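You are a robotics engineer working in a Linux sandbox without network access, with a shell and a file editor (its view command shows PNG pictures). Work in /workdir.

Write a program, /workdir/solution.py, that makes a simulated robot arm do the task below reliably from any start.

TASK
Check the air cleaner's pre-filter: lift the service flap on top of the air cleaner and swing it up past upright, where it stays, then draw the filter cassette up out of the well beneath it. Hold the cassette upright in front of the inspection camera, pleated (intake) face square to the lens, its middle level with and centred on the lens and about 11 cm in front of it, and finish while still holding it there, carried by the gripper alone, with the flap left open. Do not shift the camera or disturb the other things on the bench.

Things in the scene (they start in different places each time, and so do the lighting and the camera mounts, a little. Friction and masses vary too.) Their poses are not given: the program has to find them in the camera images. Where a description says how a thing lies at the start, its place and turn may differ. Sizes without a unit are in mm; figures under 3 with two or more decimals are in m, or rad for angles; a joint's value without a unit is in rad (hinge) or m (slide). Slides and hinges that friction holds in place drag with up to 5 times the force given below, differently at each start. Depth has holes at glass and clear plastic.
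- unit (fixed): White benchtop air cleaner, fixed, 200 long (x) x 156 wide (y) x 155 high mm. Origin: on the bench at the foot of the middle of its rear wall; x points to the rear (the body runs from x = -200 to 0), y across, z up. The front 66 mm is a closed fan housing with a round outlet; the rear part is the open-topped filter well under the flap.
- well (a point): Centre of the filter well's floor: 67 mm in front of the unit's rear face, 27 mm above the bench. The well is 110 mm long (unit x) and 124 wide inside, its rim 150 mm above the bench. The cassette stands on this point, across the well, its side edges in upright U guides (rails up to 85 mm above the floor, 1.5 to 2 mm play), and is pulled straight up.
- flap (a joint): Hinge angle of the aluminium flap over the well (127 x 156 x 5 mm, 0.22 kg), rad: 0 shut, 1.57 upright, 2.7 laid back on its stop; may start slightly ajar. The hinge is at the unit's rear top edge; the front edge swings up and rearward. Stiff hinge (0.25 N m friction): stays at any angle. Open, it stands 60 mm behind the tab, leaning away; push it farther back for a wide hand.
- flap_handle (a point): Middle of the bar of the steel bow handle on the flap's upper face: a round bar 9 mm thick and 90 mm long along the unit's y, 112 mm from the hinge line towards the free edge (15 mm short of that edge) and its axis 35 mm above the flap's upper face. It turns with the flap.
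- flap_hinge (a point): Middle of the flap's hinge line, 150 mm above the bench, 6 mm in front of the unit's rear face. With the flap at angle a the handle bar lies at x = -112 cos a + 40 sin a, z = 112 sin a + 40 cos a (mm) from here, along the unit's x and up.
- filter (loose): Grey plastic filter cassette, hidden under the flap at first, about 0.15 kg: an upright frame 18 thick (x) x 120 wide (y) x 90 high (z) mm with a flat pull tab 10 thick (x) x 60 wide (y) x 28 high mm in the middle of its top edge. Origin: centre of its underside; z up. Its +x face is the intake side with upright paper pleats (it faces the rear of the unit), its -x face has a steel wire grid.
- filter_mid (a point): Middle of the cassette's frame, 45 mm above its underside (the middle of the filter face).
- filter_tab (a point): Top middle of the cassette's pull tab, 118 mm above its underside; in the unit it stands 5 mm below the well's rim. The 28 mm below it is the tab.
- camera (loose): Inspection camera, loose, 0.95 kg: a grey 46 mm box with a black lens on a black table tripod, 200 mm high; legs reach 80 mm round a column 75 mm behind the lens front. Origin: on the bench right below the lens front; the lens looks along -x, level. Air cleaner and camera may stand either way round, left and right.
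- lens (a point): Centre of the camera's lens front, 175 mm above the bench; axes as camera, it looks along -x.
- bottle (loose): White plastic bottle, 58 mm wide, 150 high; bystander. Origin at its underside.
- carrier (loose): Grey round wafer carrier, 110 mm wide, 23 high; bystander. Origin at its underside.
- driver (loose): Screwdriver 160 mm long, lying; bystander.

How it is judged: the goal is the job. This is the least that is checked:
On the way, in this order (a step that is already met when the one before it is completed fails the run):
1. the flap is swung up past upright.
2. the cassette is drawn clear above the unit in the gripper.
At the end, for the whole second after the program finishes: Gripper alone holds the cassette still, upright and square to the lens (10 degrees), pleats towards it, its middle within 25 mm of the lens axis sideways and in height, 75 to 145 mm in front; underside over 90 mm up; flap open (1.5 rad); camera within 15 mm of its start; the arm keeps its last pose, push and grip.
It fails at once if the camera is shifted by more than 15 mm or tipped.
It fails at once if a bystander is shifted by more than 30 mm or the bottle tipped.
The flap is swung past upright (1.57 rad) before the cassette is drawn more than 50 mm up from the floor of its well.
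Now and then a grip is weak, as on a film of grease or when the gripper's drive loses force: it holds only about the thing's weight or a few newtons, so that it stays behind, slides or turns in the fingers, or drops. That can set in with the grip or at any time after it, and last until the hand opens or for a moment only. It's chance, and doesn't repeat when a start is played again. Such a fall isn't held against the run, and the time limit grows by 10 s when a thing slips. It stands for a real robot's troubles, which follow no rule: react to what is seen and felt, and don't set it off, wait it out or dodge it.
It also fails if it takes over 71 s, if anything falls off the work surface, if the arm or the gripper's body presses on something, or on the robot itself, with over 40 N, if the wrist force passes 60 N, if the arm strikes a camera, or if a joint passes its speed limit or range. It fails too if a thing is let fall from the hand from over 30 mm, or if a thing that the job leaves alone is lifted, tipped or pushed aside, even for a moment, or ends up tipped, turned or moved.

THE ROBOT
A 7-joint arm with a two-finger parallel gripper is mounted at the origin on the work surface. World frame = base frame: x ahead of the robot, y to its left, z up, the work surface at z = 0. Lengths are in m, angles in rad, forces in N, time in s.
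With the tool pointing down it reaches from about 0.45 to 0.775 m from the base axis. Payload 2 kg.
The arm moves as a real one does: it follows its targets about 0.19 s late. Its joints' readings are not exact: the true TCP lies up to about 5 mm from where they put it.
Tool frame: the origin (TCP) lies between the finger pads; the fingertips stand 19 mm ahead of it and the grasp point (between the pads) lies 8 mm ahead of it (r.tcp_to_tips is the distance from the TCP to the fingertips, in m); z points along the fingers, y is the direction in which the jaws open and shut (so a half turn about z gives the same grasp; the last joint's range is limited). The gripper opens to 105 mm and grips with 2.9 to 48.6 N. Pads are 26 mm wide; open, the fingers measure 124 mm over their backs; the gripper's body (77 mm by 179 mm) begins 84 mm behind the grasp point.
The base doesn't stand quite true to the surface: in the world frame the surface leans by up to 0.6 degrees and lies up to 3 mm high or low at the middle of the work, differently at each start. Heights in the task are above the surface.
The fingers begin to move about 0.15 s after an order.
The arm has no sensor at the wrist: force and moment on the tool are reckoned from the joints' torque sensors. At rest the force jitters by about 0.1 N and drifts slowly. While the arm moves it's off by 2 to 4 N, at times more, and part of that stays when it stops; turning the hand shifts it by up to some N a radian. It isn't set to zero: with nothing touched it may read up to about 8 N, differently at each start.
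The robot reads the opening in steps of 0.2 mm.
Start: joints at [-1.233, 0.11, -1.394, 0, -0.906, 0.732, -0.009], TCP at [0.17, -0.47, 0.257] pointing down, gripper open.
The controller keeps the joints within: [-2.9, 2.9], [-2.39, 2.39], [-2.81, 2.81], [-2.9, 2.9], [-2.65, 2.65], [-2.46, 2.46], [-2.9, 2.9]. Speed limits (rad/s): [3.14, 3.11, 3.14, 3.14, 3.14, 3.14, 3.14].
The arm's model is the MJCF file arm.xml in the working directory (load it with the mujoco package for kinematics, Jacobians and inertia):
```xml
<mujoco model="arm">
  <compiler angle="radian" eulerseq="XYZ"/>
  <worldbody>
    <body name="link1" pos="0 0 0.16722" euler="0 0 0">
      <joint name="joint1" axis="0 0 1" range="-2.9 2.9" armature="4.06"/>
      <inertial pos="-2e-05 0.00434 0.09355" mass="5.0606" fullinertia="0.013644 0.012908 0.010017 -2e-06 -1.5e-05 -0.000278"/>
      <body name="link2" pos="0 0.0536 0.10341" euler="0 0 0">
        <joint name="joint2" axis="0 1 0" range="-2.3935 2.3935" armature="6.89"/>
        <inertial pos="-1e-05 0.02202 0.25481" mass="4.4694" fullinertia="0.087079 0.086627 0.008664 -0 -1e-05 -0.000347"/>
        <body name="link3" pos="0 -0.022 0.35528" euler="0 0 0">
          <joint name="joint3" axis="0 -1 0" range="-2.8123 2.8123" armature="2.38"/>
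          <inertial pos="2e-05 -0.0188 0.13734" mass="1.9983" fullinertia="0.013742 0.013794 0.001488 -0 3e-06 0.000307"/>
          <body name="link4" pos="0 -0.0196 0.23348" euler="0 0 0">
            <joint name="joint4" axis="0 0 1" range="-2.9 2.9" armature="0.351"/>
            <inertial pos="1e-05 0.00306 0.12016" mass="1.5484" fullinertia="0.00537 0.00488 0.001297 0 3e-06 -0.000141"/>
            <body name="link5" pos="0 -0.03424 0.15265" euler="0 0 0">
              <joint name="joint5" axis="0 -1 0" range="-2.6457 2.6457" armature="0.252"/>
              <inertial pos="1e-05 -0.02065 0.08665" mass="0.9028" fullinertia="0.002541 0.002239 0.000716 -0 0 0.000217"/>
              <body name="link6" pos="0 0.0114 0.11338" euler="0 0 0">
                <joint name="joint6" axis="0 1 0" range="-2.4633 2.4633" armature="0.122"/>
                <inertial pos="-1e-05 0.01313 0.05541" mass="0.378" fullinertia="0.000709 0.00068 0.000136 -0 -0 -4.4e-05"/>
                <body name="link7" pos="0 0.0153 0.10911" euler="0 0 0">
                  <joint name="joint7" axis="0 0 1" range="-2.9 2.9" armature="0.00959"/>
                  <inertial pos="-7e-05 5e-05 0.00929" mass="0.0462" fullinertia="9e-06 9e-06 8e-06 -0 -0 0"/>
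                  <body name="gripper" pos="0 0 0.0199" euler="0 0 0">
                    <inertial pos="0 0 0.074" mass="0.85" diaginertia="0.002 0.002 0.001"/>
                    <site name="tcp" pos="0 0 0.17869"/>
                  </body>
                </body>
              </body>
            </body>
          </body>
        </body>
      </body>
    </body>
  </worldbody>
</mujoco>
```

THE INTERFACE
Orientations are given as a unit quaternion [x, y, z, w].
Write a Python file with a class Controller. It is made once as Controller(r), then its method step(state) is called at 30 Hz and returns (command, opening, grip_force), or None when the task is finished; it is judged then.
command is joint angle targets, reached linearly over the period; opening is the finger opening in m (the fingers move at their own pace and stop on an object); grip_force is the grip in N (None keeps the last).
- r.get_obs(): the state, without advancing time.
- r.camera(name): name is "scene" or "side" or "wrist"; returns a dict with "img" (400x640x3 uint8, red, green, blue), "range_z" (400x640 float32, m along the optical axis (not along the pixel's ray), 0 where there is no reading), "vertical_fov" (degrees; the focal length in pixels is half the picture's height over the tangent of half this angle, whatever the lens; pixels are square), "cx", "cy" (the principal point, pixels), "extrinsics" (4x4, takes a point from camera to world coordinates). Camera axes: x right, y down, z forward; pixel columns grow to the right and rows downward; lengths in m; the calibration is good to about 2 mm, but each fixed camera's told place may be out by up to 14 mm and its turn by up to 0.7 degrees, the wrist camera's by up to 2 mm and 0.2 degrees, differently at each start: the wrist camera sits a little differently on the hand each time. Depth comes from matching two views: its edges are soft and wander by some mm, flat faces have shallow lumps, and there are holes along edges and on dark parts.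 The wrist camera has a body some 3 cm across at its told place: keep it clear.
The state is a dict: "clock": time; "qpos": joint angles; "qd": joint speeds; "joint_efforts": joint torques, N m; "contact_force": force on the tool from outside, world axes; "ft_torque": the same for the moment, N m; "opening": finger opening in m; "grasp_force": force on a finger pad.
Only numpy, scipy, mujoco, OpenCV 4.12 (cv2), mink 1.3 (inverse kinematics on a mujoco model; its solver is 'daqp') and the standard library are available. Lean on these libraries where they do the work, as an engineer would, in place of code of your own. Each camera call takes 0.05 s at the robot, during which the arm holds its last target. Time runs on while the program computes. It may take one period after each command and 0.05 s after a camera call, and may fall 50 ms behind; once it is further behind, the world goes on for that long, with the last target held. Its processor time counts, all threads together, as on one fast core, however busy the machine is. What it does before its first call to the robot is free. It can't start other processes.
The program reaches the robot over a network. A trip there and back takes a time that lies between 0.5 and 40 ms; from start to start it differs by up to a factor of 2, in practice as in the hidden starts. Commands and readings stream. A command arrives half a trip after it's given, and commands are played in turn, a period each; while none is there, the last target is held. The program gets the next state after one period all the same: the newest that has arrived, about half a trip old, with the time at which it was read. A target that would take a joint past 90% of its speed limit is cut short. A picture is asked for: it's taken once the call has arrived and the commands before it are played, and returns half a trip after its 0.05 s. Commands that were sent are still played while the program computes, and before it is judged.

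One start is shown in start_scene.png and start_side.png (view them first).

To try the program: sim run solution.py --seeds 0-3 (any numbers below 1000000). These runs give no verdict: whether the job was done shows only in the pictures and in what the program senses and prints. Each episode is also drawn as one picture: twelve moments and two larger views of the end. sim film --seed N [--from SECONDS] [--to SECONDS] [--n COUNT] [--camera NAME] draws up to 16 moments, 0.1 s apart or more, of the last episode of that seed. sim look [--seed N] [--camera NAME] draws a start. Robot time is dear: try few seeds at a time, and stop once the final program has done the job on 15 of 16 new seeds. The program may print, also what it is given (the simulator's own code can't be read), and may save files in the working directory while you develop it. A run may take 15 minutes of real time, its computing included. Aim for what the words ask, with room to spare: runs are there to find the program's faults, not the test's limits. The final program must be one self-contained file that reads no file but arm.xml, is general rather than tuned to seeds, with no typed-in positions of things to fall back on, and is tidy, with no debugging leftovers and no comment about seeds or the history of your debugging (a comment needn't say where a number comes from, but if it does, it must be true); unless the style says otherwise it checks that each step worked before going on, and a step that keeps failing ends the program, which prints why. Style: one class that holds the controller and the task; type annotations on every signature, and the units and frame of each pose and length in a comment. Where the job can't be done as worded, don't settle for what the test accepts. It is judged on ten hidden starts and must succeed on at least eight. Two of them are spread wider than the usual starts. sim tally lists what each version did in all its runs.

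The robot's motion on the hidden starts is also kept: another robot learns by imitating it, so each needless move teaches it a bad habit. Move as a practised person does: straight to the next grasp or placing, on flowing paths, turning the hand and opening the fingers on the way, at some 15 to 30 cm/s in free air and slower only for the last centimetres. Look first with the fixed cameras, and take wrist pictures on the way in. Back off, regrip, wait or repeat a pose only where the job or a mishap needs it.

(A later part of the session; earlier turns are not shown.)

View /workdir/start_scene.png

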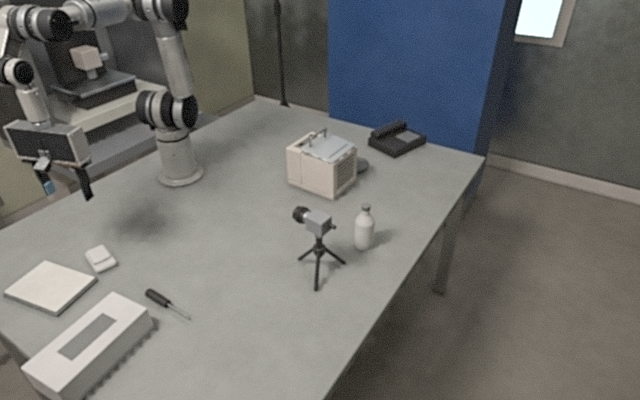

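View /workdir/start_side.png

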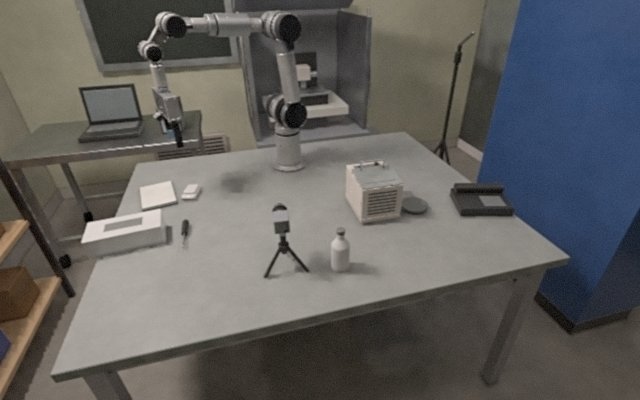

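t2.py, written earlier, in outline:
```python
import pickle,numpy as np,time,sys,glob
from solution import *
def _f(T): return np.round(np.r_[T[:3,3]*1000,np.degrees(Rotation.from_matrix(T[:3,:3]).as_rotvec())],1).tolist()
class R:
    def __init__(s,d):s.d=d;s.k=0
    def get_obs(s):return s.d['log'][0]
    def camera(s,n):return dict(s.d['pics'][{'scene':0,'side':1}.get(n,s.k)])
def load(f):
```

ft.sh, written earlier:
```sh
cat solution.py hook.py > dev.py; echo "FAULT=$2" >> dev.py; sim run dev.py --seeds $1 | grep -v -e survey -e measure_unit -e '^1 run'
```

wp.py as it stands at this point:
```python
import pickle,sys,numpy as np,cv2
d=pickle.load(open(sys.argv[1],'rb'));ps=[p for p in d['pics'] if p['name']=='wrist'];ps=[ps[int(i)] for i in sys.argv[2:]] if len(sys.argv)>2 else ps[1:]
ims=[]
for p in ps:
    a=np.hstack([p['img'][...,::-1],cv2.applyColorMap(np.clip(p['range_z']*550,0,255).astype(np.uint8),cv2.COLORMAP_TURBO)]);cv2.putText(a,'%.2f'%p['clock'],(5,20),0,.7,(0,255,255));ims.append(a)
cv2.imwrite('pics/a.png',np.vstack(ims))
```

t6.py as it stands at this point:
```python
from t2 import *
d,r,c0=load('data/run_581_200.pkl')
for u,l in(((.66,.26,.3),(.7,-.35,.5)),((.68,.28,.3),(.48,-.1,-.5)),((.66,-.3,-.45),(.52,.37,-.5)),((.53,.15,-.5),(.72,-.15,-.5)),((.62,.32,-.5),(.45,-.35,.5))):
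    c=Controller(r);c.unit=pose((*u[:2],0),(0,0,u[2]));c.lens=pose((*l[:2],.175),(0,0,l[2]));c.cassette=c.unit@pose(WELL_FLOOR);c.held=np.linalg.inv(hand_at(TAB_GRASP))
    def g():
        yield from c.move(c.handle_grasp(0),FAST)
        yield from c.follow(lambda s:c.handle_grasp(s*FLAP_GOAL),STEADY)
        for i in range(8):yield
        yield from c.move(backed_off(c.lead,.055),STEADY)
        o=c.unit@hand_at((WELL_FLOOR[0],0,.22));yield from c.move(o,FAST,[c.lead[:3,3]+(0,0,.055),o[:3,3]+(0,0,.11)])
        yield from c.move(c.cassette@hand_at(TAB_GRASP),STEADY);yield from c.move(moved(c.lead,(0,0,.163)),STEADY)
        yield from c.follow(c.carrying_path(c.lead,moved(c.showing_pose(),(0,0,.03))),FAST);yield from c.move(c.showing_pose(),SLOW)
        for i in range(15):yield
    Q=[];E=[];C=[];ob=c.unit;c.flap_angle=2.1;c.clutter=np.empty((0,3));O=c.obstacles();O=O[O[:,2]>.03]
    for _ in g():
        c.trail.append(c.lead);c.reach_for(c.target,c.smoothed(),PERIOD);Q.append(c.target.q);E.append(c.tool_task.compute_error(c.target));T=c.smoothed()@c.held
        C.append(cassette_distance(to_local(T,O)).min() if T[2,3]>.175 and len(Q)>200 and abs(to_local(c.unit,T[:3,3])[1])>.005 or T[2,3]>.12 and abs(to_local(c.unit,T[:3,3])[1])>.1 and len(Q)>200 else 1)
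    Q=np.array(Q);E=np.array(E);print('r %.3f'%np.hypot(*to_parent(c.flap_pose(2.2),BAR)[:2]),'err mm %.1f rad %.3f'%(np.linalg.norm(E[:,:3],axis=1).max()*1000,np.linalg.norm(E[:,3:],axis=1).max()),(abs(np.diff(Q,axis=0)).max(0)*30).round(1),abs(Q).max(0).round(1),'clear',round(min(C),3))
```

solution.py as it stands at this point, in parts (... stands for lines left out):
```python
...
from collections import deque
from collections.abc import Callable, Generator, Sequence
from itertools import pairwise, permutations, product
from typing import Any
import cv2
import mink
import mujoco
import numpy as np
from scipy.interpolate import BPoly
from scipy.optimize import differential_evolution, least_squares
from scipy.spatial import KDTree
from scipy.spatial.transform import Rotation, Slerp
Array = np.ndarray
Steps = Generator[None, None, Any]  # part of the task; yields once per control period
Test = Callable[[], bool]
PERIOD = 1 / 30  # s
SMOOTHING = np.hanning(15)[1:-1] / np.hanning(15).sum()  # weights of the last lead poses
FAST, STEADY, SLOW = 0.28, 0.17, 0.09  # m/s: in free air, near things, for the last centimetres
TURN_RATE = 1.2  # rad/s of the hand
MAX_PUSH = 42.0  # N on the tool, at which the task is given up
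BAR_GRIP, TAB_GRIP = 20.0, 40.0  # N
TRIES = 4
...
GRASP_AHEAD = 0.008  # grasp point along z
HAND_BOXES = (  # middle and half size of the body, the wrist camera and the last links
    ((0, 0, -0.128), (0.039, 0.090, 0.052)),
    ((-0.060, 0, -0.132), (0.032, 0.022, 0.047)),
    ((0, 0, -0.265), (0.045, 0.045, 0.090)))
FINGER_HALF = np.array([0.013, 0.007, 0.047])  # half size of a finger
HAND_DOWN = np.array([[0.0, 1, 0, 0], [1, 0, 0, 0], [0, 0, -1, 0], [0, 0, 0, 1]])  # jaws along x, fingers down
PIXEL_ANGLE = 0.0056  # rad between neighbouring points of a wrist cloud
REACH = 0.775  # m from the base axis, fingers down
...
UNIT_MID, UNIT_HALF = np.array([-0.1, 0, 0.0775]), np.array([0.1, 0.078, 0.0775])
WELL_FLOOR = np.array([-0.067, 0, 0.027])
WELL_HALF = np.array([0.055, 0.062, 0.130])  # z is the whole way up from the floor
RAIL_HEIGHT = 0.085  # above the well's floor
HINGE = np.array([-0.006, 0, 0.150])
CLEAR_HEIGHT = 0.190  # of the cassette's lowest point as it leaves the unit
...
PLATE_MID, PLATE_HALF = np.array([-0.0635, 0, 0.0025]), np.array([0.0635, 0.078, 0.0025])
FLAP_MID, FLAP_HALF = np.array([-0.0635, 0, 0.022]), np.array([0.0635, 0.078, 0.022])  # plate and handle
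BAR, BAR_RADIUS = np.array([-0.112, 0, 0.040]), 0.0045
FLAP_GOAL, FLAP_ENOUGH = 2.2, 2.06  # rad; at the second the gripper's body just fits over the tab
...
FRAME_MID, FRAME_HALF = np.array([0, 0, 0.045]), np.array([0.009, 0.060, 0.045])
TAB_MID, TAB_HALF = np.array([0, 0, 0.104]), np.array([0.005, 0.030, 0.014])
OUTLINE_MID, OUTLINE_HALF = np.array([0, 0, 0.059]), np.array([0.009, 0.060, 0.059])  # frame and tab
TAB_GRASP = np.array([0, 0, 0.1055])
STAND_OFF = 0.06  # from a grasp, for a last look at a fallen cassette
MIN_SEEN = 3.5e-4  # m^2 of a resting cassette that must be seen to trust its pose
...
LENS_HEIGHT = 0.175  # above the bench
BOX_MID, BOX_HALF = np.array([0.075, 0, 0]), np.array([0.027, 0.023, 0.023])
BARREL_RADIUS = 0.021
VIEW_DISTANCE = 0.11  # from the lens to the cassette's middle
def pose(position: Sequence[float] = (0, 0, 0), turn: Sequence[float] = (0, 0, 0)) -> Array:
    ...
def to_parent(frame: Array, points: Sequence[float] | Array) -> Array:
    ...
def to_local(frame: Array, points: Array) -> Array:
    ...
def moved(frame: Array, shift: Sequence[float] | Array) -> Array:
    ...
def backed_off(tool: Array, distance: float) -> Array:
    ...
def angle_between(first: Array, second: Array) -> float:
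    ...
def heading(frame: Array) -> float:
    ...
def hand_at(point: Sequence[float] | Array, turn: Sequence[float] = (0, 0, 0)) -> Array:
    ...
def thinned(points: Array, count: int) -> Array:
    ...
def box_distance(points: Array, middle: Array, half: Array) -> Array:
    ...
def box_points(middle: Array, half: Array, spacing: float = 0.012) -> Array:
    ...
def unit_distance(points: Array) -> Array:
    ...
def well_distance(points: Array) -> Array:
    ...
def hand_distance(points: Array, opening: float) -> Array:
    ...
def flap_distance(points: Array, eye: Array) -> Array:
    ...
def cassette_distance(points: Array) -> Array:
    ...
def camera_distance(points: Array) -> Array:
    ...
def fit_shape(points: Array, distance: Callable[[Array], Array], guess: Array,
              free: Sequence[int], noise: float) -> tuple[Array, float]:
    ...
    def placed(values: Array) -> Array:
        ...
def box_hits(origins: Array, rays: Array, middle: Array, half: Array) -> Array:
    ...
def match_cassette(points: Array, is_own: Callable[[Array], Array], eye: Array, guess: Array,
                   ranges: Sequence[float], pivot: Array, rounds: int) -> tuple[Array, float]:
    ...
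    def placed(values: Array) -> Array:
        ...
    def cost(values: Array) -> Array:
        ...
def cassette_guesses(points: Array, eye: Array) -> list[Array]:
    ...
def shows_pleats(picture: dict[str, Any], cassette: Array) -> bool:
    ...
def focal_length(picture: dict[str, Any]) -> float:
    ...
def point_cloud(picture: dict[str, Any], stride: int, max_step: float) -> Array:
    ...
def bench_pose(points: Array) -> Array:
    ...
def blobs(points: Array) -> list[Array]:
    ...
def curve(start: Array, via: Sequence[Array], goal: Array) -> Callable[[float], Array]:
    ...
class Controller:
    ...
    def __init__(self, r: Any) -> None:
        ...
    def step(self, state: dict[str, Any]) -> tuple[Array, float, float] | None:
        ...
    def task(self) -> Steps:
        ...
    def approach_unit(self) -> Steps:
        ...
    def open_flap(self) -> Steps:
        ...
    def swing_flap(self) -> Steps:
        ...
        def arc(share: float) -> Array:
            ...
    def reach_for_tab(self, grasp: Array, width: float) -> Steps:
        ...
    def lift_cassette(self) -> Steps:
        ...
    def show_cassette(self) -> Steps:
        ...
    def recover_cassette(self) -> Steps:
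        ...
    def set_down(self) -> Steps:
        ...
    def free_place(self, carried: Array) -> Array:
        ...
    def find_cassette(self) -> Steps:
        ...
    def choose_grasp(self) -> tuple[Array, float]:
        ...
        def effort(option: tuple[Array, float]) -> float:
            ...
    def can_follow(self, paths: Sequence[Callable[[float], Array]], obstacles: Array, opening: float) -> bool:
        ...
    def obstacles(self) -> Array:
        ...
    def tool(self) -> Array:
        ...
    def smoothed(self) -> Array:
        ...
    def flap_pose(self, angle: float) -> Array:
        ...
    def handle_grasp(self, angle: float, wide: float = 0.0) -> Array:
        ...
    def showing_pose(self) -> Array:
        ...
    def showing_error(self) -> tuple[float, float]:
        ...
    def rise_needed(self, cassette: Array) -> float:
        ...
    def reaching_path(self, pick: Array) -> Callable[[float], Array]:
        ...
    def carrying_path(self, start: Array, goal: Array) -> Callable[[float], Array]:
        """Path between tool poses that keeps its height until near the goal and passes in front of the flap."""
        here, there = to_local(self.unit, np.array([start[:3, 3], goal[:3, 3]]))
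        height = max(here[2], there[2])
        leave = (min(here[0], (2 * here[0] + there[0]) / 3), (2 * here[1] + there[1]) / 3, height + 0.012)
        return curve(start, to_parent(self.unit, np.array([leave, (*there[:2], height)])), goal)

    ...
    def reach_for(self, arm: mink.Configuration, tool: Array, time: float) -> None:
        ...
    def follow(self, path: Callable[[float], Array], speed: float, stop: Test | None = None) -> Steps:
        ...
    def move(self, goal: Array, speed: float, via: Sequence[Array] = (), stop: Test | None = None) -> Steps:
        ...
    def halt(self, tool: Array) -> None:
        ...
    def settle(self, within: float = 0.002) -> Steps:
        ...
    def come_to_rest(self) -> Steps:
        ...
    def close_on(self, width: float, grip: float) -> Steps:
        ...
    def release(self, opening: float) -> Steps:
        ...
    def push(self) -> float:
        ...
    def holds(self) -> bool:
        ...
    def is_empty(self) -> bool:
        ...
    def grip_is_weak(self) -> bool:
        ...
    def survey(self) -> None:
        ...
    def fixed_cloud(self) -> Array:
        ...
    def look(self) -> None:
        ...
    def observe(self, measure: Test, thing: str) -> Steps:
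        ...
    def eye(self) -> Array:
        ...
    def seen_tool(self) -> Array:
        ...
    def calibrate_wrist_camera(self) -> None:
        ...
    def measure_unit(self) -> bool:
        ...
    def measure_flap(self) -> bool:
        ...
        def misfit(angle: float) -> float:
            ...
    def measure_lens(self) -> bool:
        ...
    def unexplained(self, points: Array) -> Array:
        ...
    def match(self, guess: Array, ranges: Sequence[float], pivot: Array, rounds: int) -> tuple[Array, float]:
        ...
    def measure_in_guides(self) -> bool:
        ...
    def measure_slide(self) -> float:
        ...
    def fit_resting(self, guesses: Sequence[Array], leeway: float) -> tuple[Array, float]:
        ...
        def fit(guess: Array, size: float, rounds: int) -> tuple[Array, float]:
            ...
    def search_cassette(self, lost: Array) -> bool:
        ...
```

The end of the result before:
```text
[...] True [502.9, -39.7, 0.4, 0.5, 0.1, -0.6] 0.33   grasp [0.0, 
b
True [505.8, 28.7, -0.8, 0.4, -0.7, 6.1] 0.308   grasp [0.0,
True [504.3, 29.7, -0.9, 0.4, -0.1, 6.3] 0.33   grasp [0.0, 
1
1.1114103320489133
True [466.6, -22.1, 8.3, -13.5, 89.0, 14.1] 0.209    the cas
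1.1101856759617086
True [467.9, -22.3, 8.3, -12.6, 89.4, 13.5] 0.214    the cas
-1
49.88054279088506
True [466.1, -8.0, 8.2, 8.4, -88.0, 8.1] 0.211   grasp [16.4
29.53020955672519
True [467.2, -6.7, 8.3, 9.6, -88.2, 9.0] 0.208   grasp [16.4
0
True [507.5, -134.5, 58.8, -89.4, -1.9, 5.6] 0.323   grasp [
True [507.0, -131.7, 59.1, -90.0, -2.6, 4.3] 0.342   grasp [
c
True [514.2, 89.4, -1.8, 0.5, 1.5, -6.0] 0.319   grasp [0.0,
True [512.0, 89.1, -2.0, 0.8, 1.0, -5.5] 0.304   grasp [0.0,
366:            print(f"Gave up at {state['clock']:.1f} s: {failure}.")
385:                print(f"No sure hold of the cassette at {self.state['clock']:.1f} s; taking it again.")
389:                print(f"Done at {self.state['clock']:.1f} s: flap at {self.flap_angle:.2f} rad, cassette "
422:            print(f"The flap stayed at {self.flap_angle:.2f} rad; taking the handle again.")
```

```bash
cd /workdir; python - <<'E'
s=open('solution.py').read()
a='''        return curve(start, to_parent(self.unit, np.array([leave, (*there[:2], height)])), goal)'''
assert a in s
s=s.replace(a,'''        arrive = (min(there[0], max(here[0], 0.6 * abs(there[1]) - 0.15)), there[1], height)
        return curve(start, to_parent(self.unit, np.array([leave, arrive])), goal)''')
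open('solution.py','w').write(s)
E
python t6.py | awk '{print $2,$NF}'; sim run solution.py --seeds 100-107
```

```text
0.801 0.026
0.827 0.03
0.817 0.017
0.620 -0.003
0.753 0.026
seed 100: ran (14.55 s)
  peaks (forces smoothed over 0.04 s; joint_speed as a share of its limit): {'wrist_N': 11.71, 'joint_speed': 0.41}
  printed:
    Done at 13.2 s: flap at 2.14 rad, cassette 2 mm and 0.7 degrees from its place before the lens.
seed 101: ran (13.24 s)
  peaks (forces smoothed over 0.04 s; joint_speed as a share of its limit): {'wrist_N': 18.49, 'joint_speed': 0.42}
  printed:
    Done at 11.9 s: flap at 2.15 rad, cassette 2 mm and 0.2 degrees from its place before the lens.
seed 102: ran (14.22 s)
  peaks (forces smoothed over 0.04 s; joint_speed as a share of its limit): {'wrist_N': 23.19, 'joint_speed': 0.41}
  printed:
    Done at 12.9 s: flap at 2.15 rad, cassette 1 mm and 0.4 degrees from its place before the lens.
seed 103: ran (13.39 s, 0.05 s of it while the program computed)
  peaks (forces smoothed over 0.04 s; joint_speed as a share of its limit): {'wrist_N': 13.92, 'joint_speed': 0.41}
  printed:
    Done at 12.0 s: flap at 2.16 rad, cassette 2 mm and 0.2 degrees from its place before the lens.
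seed 104: ran (14.5 s, 0.05 s of it while the program computed)
  peaks (forces smoothed over 0.04 s; joint_speed as a share of its limit): {'wrist_N': 20.34, 'joint_speed': 0.41}
  printed:
    Done at 13.1 s: flap at 2.14 rad, cassette 1 mm and 0.6 degrees from its place before the lens.
seed 105: ran (14.37 s)
  peaks (forces smoothed over 0.04 s; joint_speed as a share of its limit): {'wrist_N': 17.24, 'joint_speed': 0.43}
  printed:
    Done at 13.0 s: flap at 2.14 rad, cassette 3 mm and 1.0 degrees from its place before the lens.
seed 106: ran (13.12 s)
  peaks (forces smoothed over 0.04 s; joint_speed as a share of its limit): {'wrist_N': 16.87, 'joint_speed': 0.41}
  printed:
    Done at 11.8 s: flap at 2.16 rad, cassette 2 mm and 0.5 degrees from its place before the lens.
seed 107: ran (13.93 s, 0.06 s of it while the program computed)
  peaks (forces smoothed over 0.04 s; joint_speed as a share of its limit): {'wrist_N': 18.01, 'joint_speed': 0.45}
  printed:
    Done at 12.6 s: flap at 2.14 rad, cassette 3 mm and 0.7 degrees from its place before the lens.
seed 100 drawn, picture: /workdir/pics/film_62_100.png
seed 101 drawn, picture: /workdir/pics/film_62_101.png
seed 102 drawn, picture: /workdir/pics/film_62_102.png
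seed 103 drawn, picture: /workdir/pics/film_62_103.png
seed 104 drawn, picture: /workdir/pics/film_62_104.png
seed 105 drawn, picture: /workdir/pics/film_62_105.png
seed 106 drawn, picture: /workdir/pics/film_62_106.png
seed 107 drawn, picture: /workdir/pics/film_62_107.png
8 run
```

```bash
cd /workdir; cat > ends.py <<'E'
import cv2,numpy as np,sys,glob
ims=[]
for f in sys.argv[1:]:
    a=cv2.imread(f)[675:];a=cv2.resize(a,None,fx=.8,fy=.8,interpolation=cv2.INTER_AREA);cv2.putText(a,f[-7:-4],(400,25),0,.8,(0,255,255),2);ims.append(a)
cv2.imwrite('pics/a.png',np.vstack([np.hstack(ims[i:i+2]) for i in range(0,len(ims),2)]))
E
python ends.py pics/film_62_*.png; cat > t7.py <<'E'
from t2 import *
d,r,c=load('data/run_581_200.pkl');rng=np.random.default_rng(1);out=[]
plate=box_points(PLATE_MID,PLATE_HALF);bar=box_points(BAR,np.array([.005,.05,.005]));body=box_points(UNIT_MID,UNIT_HALF)
for i in range(300):
    sg=rng.choice([-1,1]);c.unit=pose((rng.uniform(.55,.67),sg*rng.uniform(.14,.27),0),(0,0,rng.uniform(-.45,.45)));c.lens=pose((rng.uniform(.47,.69),-sg*rng.uniform(.07,.34),.175),(0,0,rng.uniform(-.42,.42)))
    c.held=np.linalg.inv(hand_at(TAB_GRASP));st=moved(c.unit@pose(WELL_FLOOR)@hand_at(TAB_GRASP),(0,0,.163));p=c.carrying_path(st,moved(c.showing_pose(),(0,0,.03)))
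    O=np.vstack([to_parent(c.flap_pose(2.12),np.vstack([plate,bar])),to_parent(c.unit,body[body[:,2]>.12]),to_parent(c.lens,box_points(np.array([.05,0,0]),np.array([.05,.023,.023])))])
    T=[p(s) for s in np.linspace(0,1,25)]+[c.showing_pose()];D=[cassette_distance(to_local(t@c.held,O)).min() for t in T];out.append((min(D),D[-1]))
out=np.array(out);print(np.round(out[np.argsort(out[:,0])[:12]]*1000))
E
python t7.py
```

View /workdir/pics/a.png

```text
[[  2. 101.]
 [  9. 101.]
 [ 24. 101.]
 [ 26. 101.]
 [ 27. 101.]
 [ 30. 101.]
 [ 31.  76.]
 [ 32. 101.]
 [ 32. 101.]
 [ 32. 101.]
 [ 33.  54.]
 [ 33. 101.]]
```

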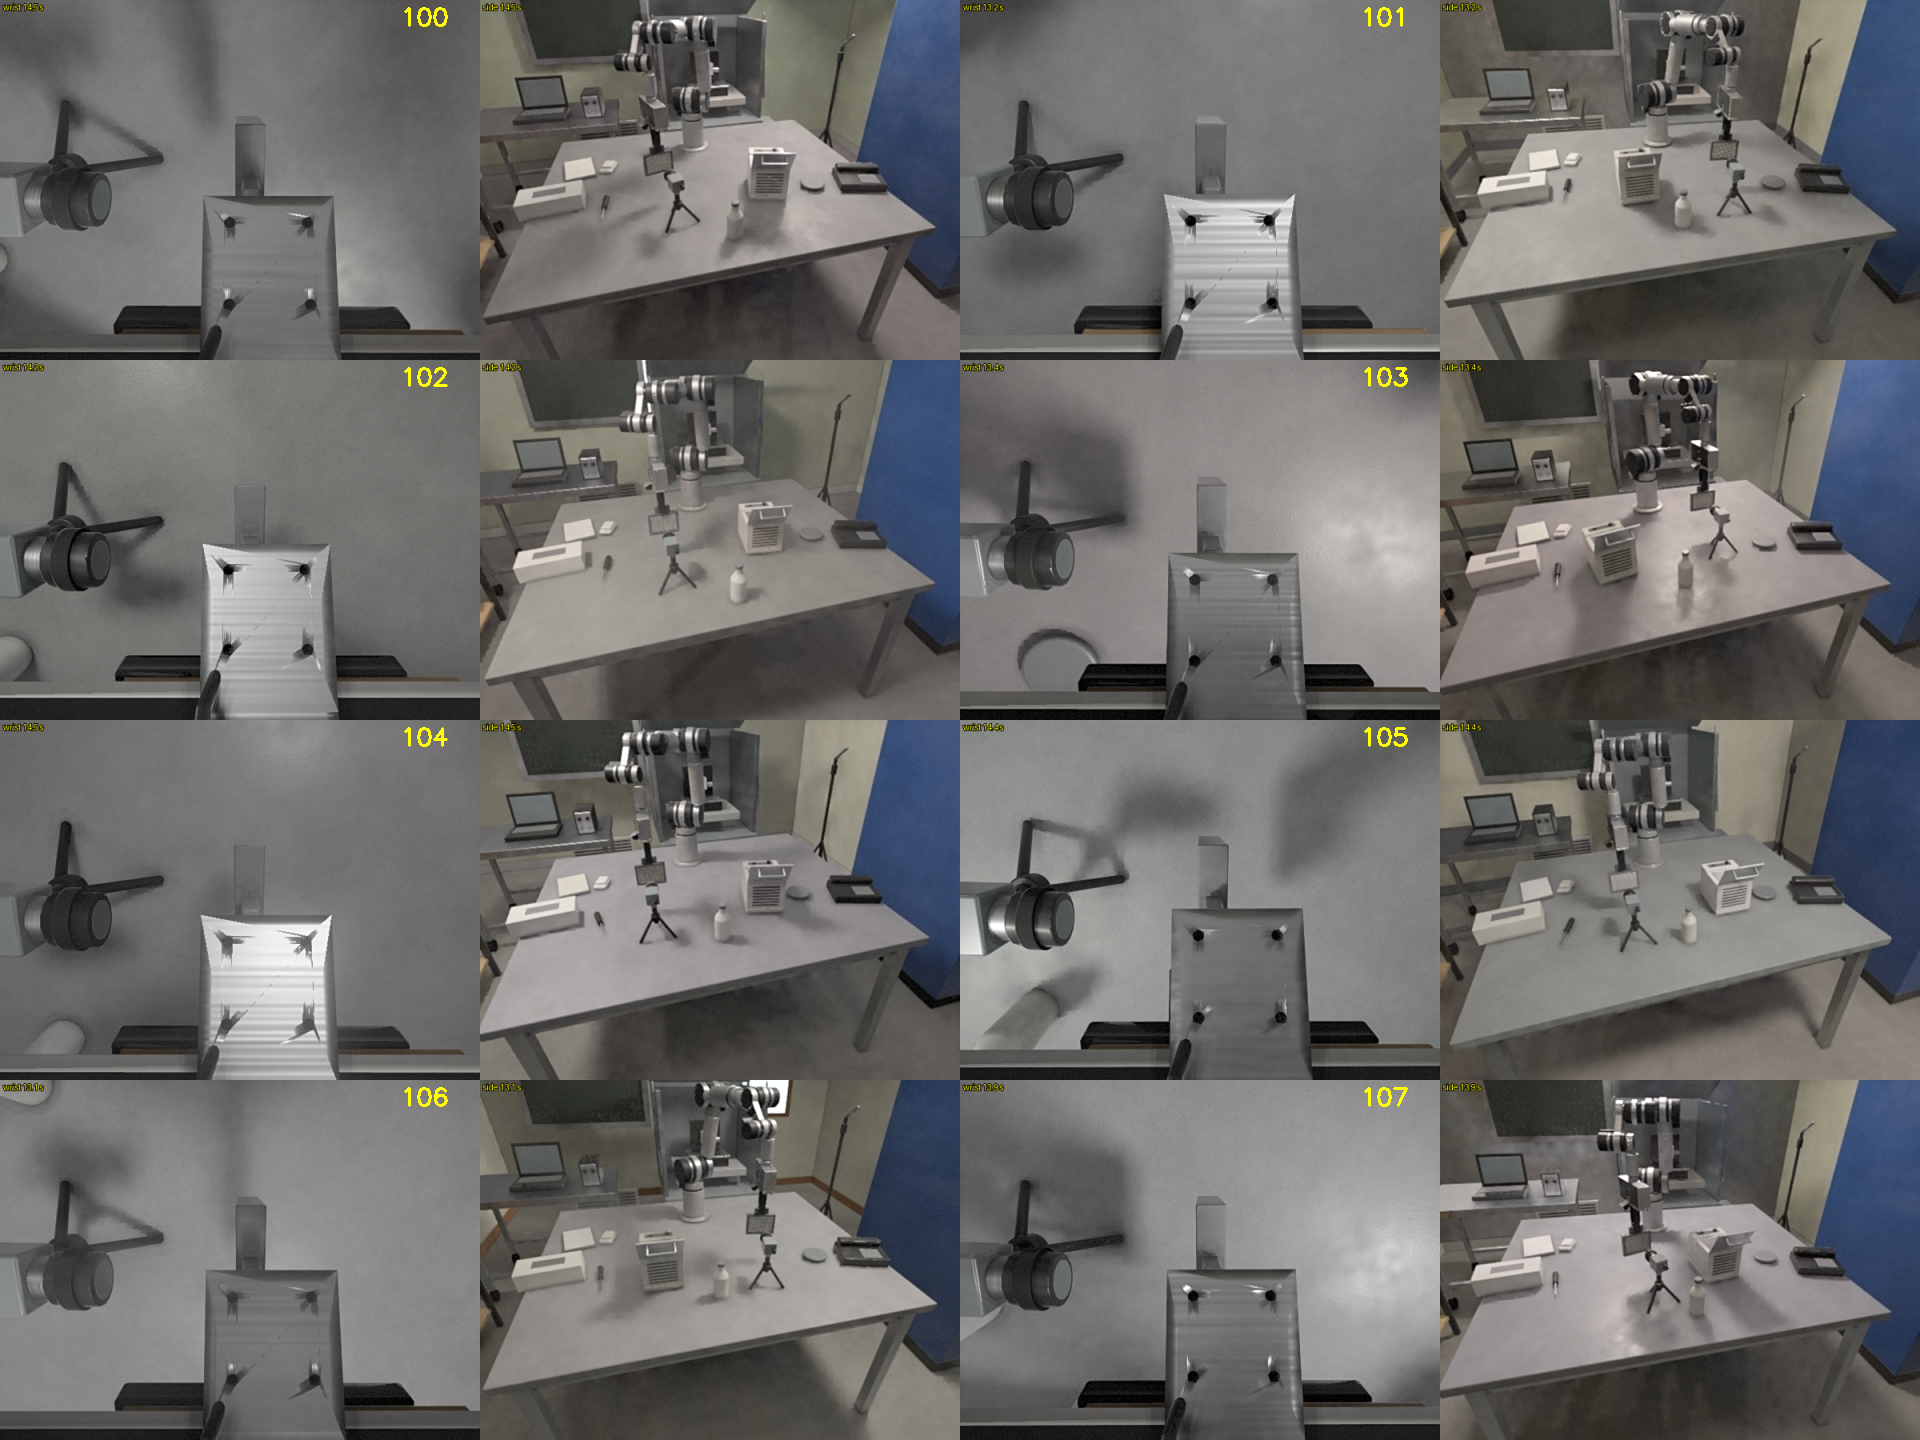

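```bash
cd /workdir; sim run solution.py --seeds 108-115 | tee out.txt | grep -v drawn; python ends.py $(grep drawn out.txt | awk '{print $NF}')
```

View /workdir/pics/a.png

```text
seed 108: ran (15.01 s)
  peaks (forces smoothed over 0.04 s; joint_speed as a share of its limit): {'wrist_N': 18.56, 'joint_speed': 0.42}
  printed:
    Done at 13.7 s: flap at 2.14 rad, cassette 4 mm and 2.1 degrees from its place before the lens.
seed 109: ran (15.1 s)
  peaks (forces smoothed over 0.04 s; joint_speed as a share of its limit): {'wrist_N': 17.07, 'joint_speed': 0.45}
  printed:
    No sure hold of the cassette at 8.4 s; taking it again.
    Done at 13.8 s: flap at 2.16 rad, cassette 1 mm and 0.3 degrees from its place before the lens.
seed 110: ran (13.05 s)
  peaks (forces smoothed over 0.04 s; joint_speed as a share of its limit): {'wrist_N': 11.21, 'joint_speed': 0.42}
  printed:
    Done at 11.7 s: flap at 2.17 rad, cassette 1 mm and 0.3 degrees from its place before the lens.
seed 111: ran (13.78 s)
  peaks (forces smoothed over 0.04 s; joint_speed as a share of its limit): {'wrist_N': 16.0, 'joint_speed': 0.43}
  printed:
    Done at 12.4 s: flap at 2.16 rad, cassette 5 mm and 2.4 degrees from its place before the lens.
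seed 112: ran (14.47 s)
  peaks (forces smoothed over 0.04 s; joint_speed as a share of its limit): {'wrist_N': 14.62, 'joint_speed': 0.39}
  printed:
    Done at 13.1 s: flap at 2.14 rad, cassette 1 mm and 0.5 degrees from its place before the lens.
seed 113: ran (14.25 s)
  peaks (forces smoothed over 0.04 s; joint_speed as a share of its limit): {'wrist_N': 19.34, 'joint_speed': 0.42}
  printed:
    Done at 12.9 s: flap at 2.15 rad, cassette 2 mm and 0.9 degrees from its place before the lens.
seed 114: ran (12.78 s)
  peaks (forces smoothed over 0.04 s; joint_speed as a share of its limit): {'wrist_N': 19.53, 'joint_speed': 0.44}
  printed:
    Done at 11.4 s: flap at 2.15 rad, cassette 1 mm and 0.4 degrees from its place before the lens.
seed 115: ran (13.11 s)
  peaks (forces smoothed over 0.04 s; joint_speed as a share of its limit): {'wrist_N': 14.91, 'joint_speed': 0.41}
  printed:
    Done at 11.8 s: flap at 2.17 rad, cassette 1 mm and 2.3 degrees from its place before the lens.
8 run
```

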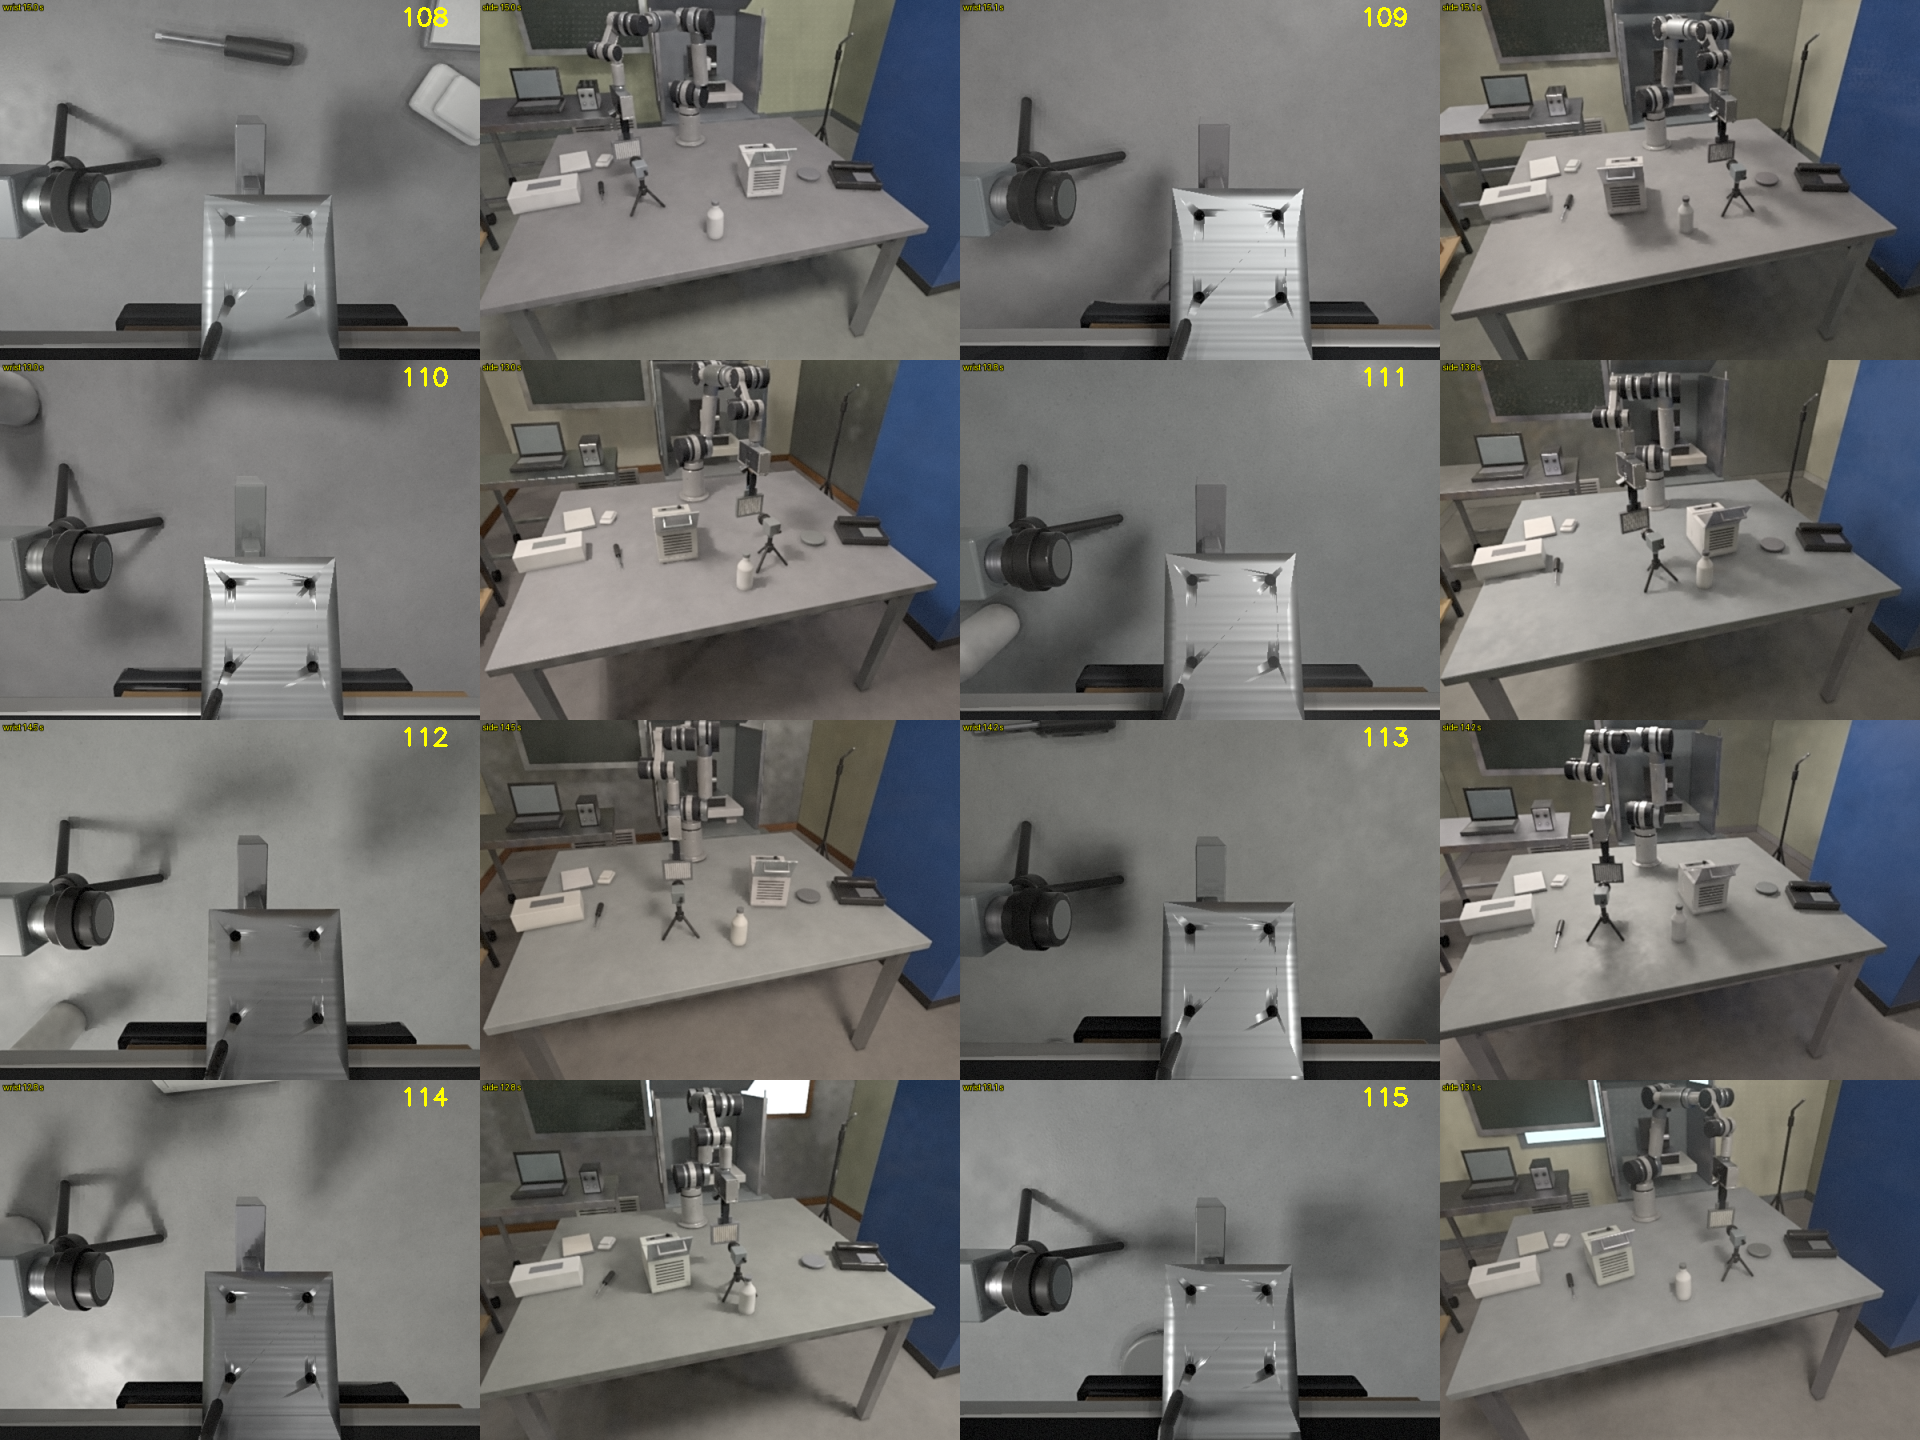

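```bash
cd /workdir; p=$(sim film --seed 109 --from 7.8 --to 10.3 --n 12 --camera wrist | awk '{print $NF}'); cp $p pics/a.png; sim tally | tail -8; mkdir -p dev; mv grab*.py v[0-9].py t[0-9].py rough.py ik0.py pl.py lg.py wp.py sp.py ends.py hook.py dev.py ft.sh out.txt data dev/; ls; grep -n -i "seed\|debug\|open(" solution.py
```

View /workdir/pics/a.png

```text
version 20, dev.py: 1 runs, on seeds 25; peak wrist force 18 N, highest fall 48 mm, largest shift of a thing to be left alone 0 mm
version 21, dev.py: 1 runs, on seeds 26; peak wrist force 17 N, highest fall 0 mm, largest shift of a thing to be left alone 0 mm
version 22, dev.py: 1 runs, on seeds 1; peak wrist force 14 N, highest fall 39 mm, largest shift of a thing to be left alone 0 mm
version 23, dev.py: 1 runs, on seeds 7; peak wrist force 18 N, highest fall 31 mm, largest shift of a thing to be left alone 0 mm
version 24, dev.py: 1 runs, on seeds 27; peak wrist force 19 N, highest fall 0 mm, largest shift of a thing to be left alone 0 mm
version 25, dev.py: 1 runs, on seeds 28; peak wrist force 19 N, highest fall 82 mm, largest shift of a thing to be left alone 0 mm
version 26, dev.py: 1 runs, on seeds 29; peak wrist force 20 N, highest fall 0 mm, largest shift of a thing to be left alone 0 mm
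version 27, solution.py as it stands: 16 runs, on seeds 100-115; peak wrist force 23 N, highest fall 0 mm, largest shift of a thing to be left alone 0 mm
arm.xml
dev
pics
solution.py
start_scene.png
start_side.png
```

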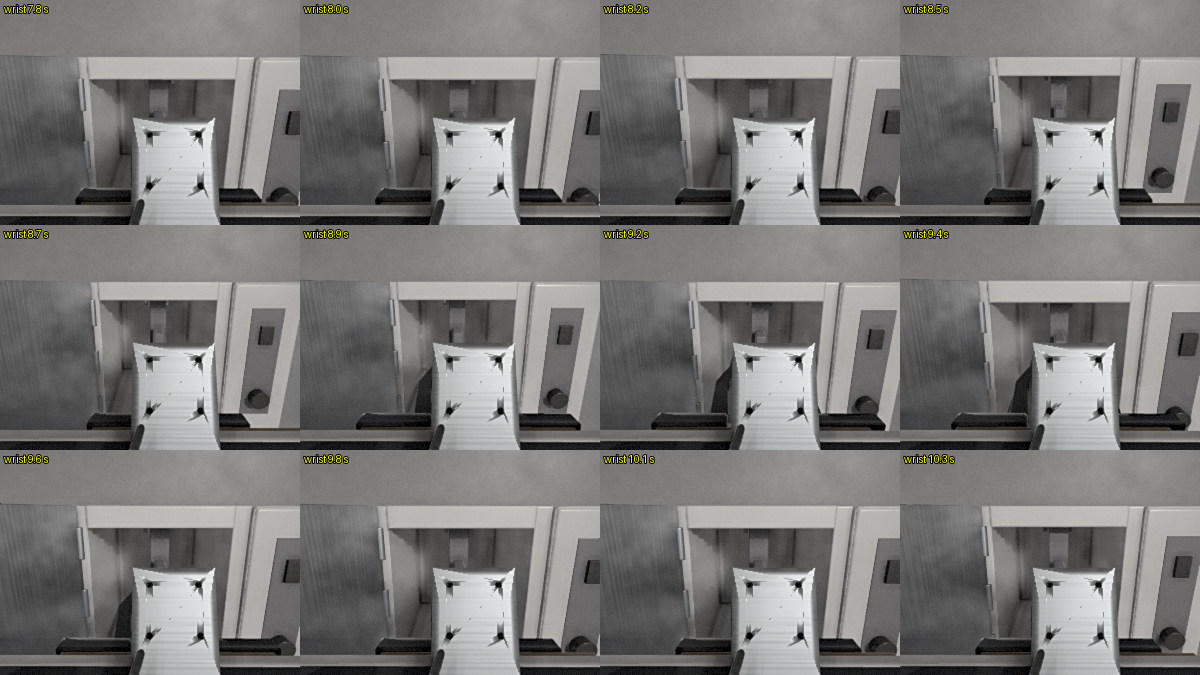

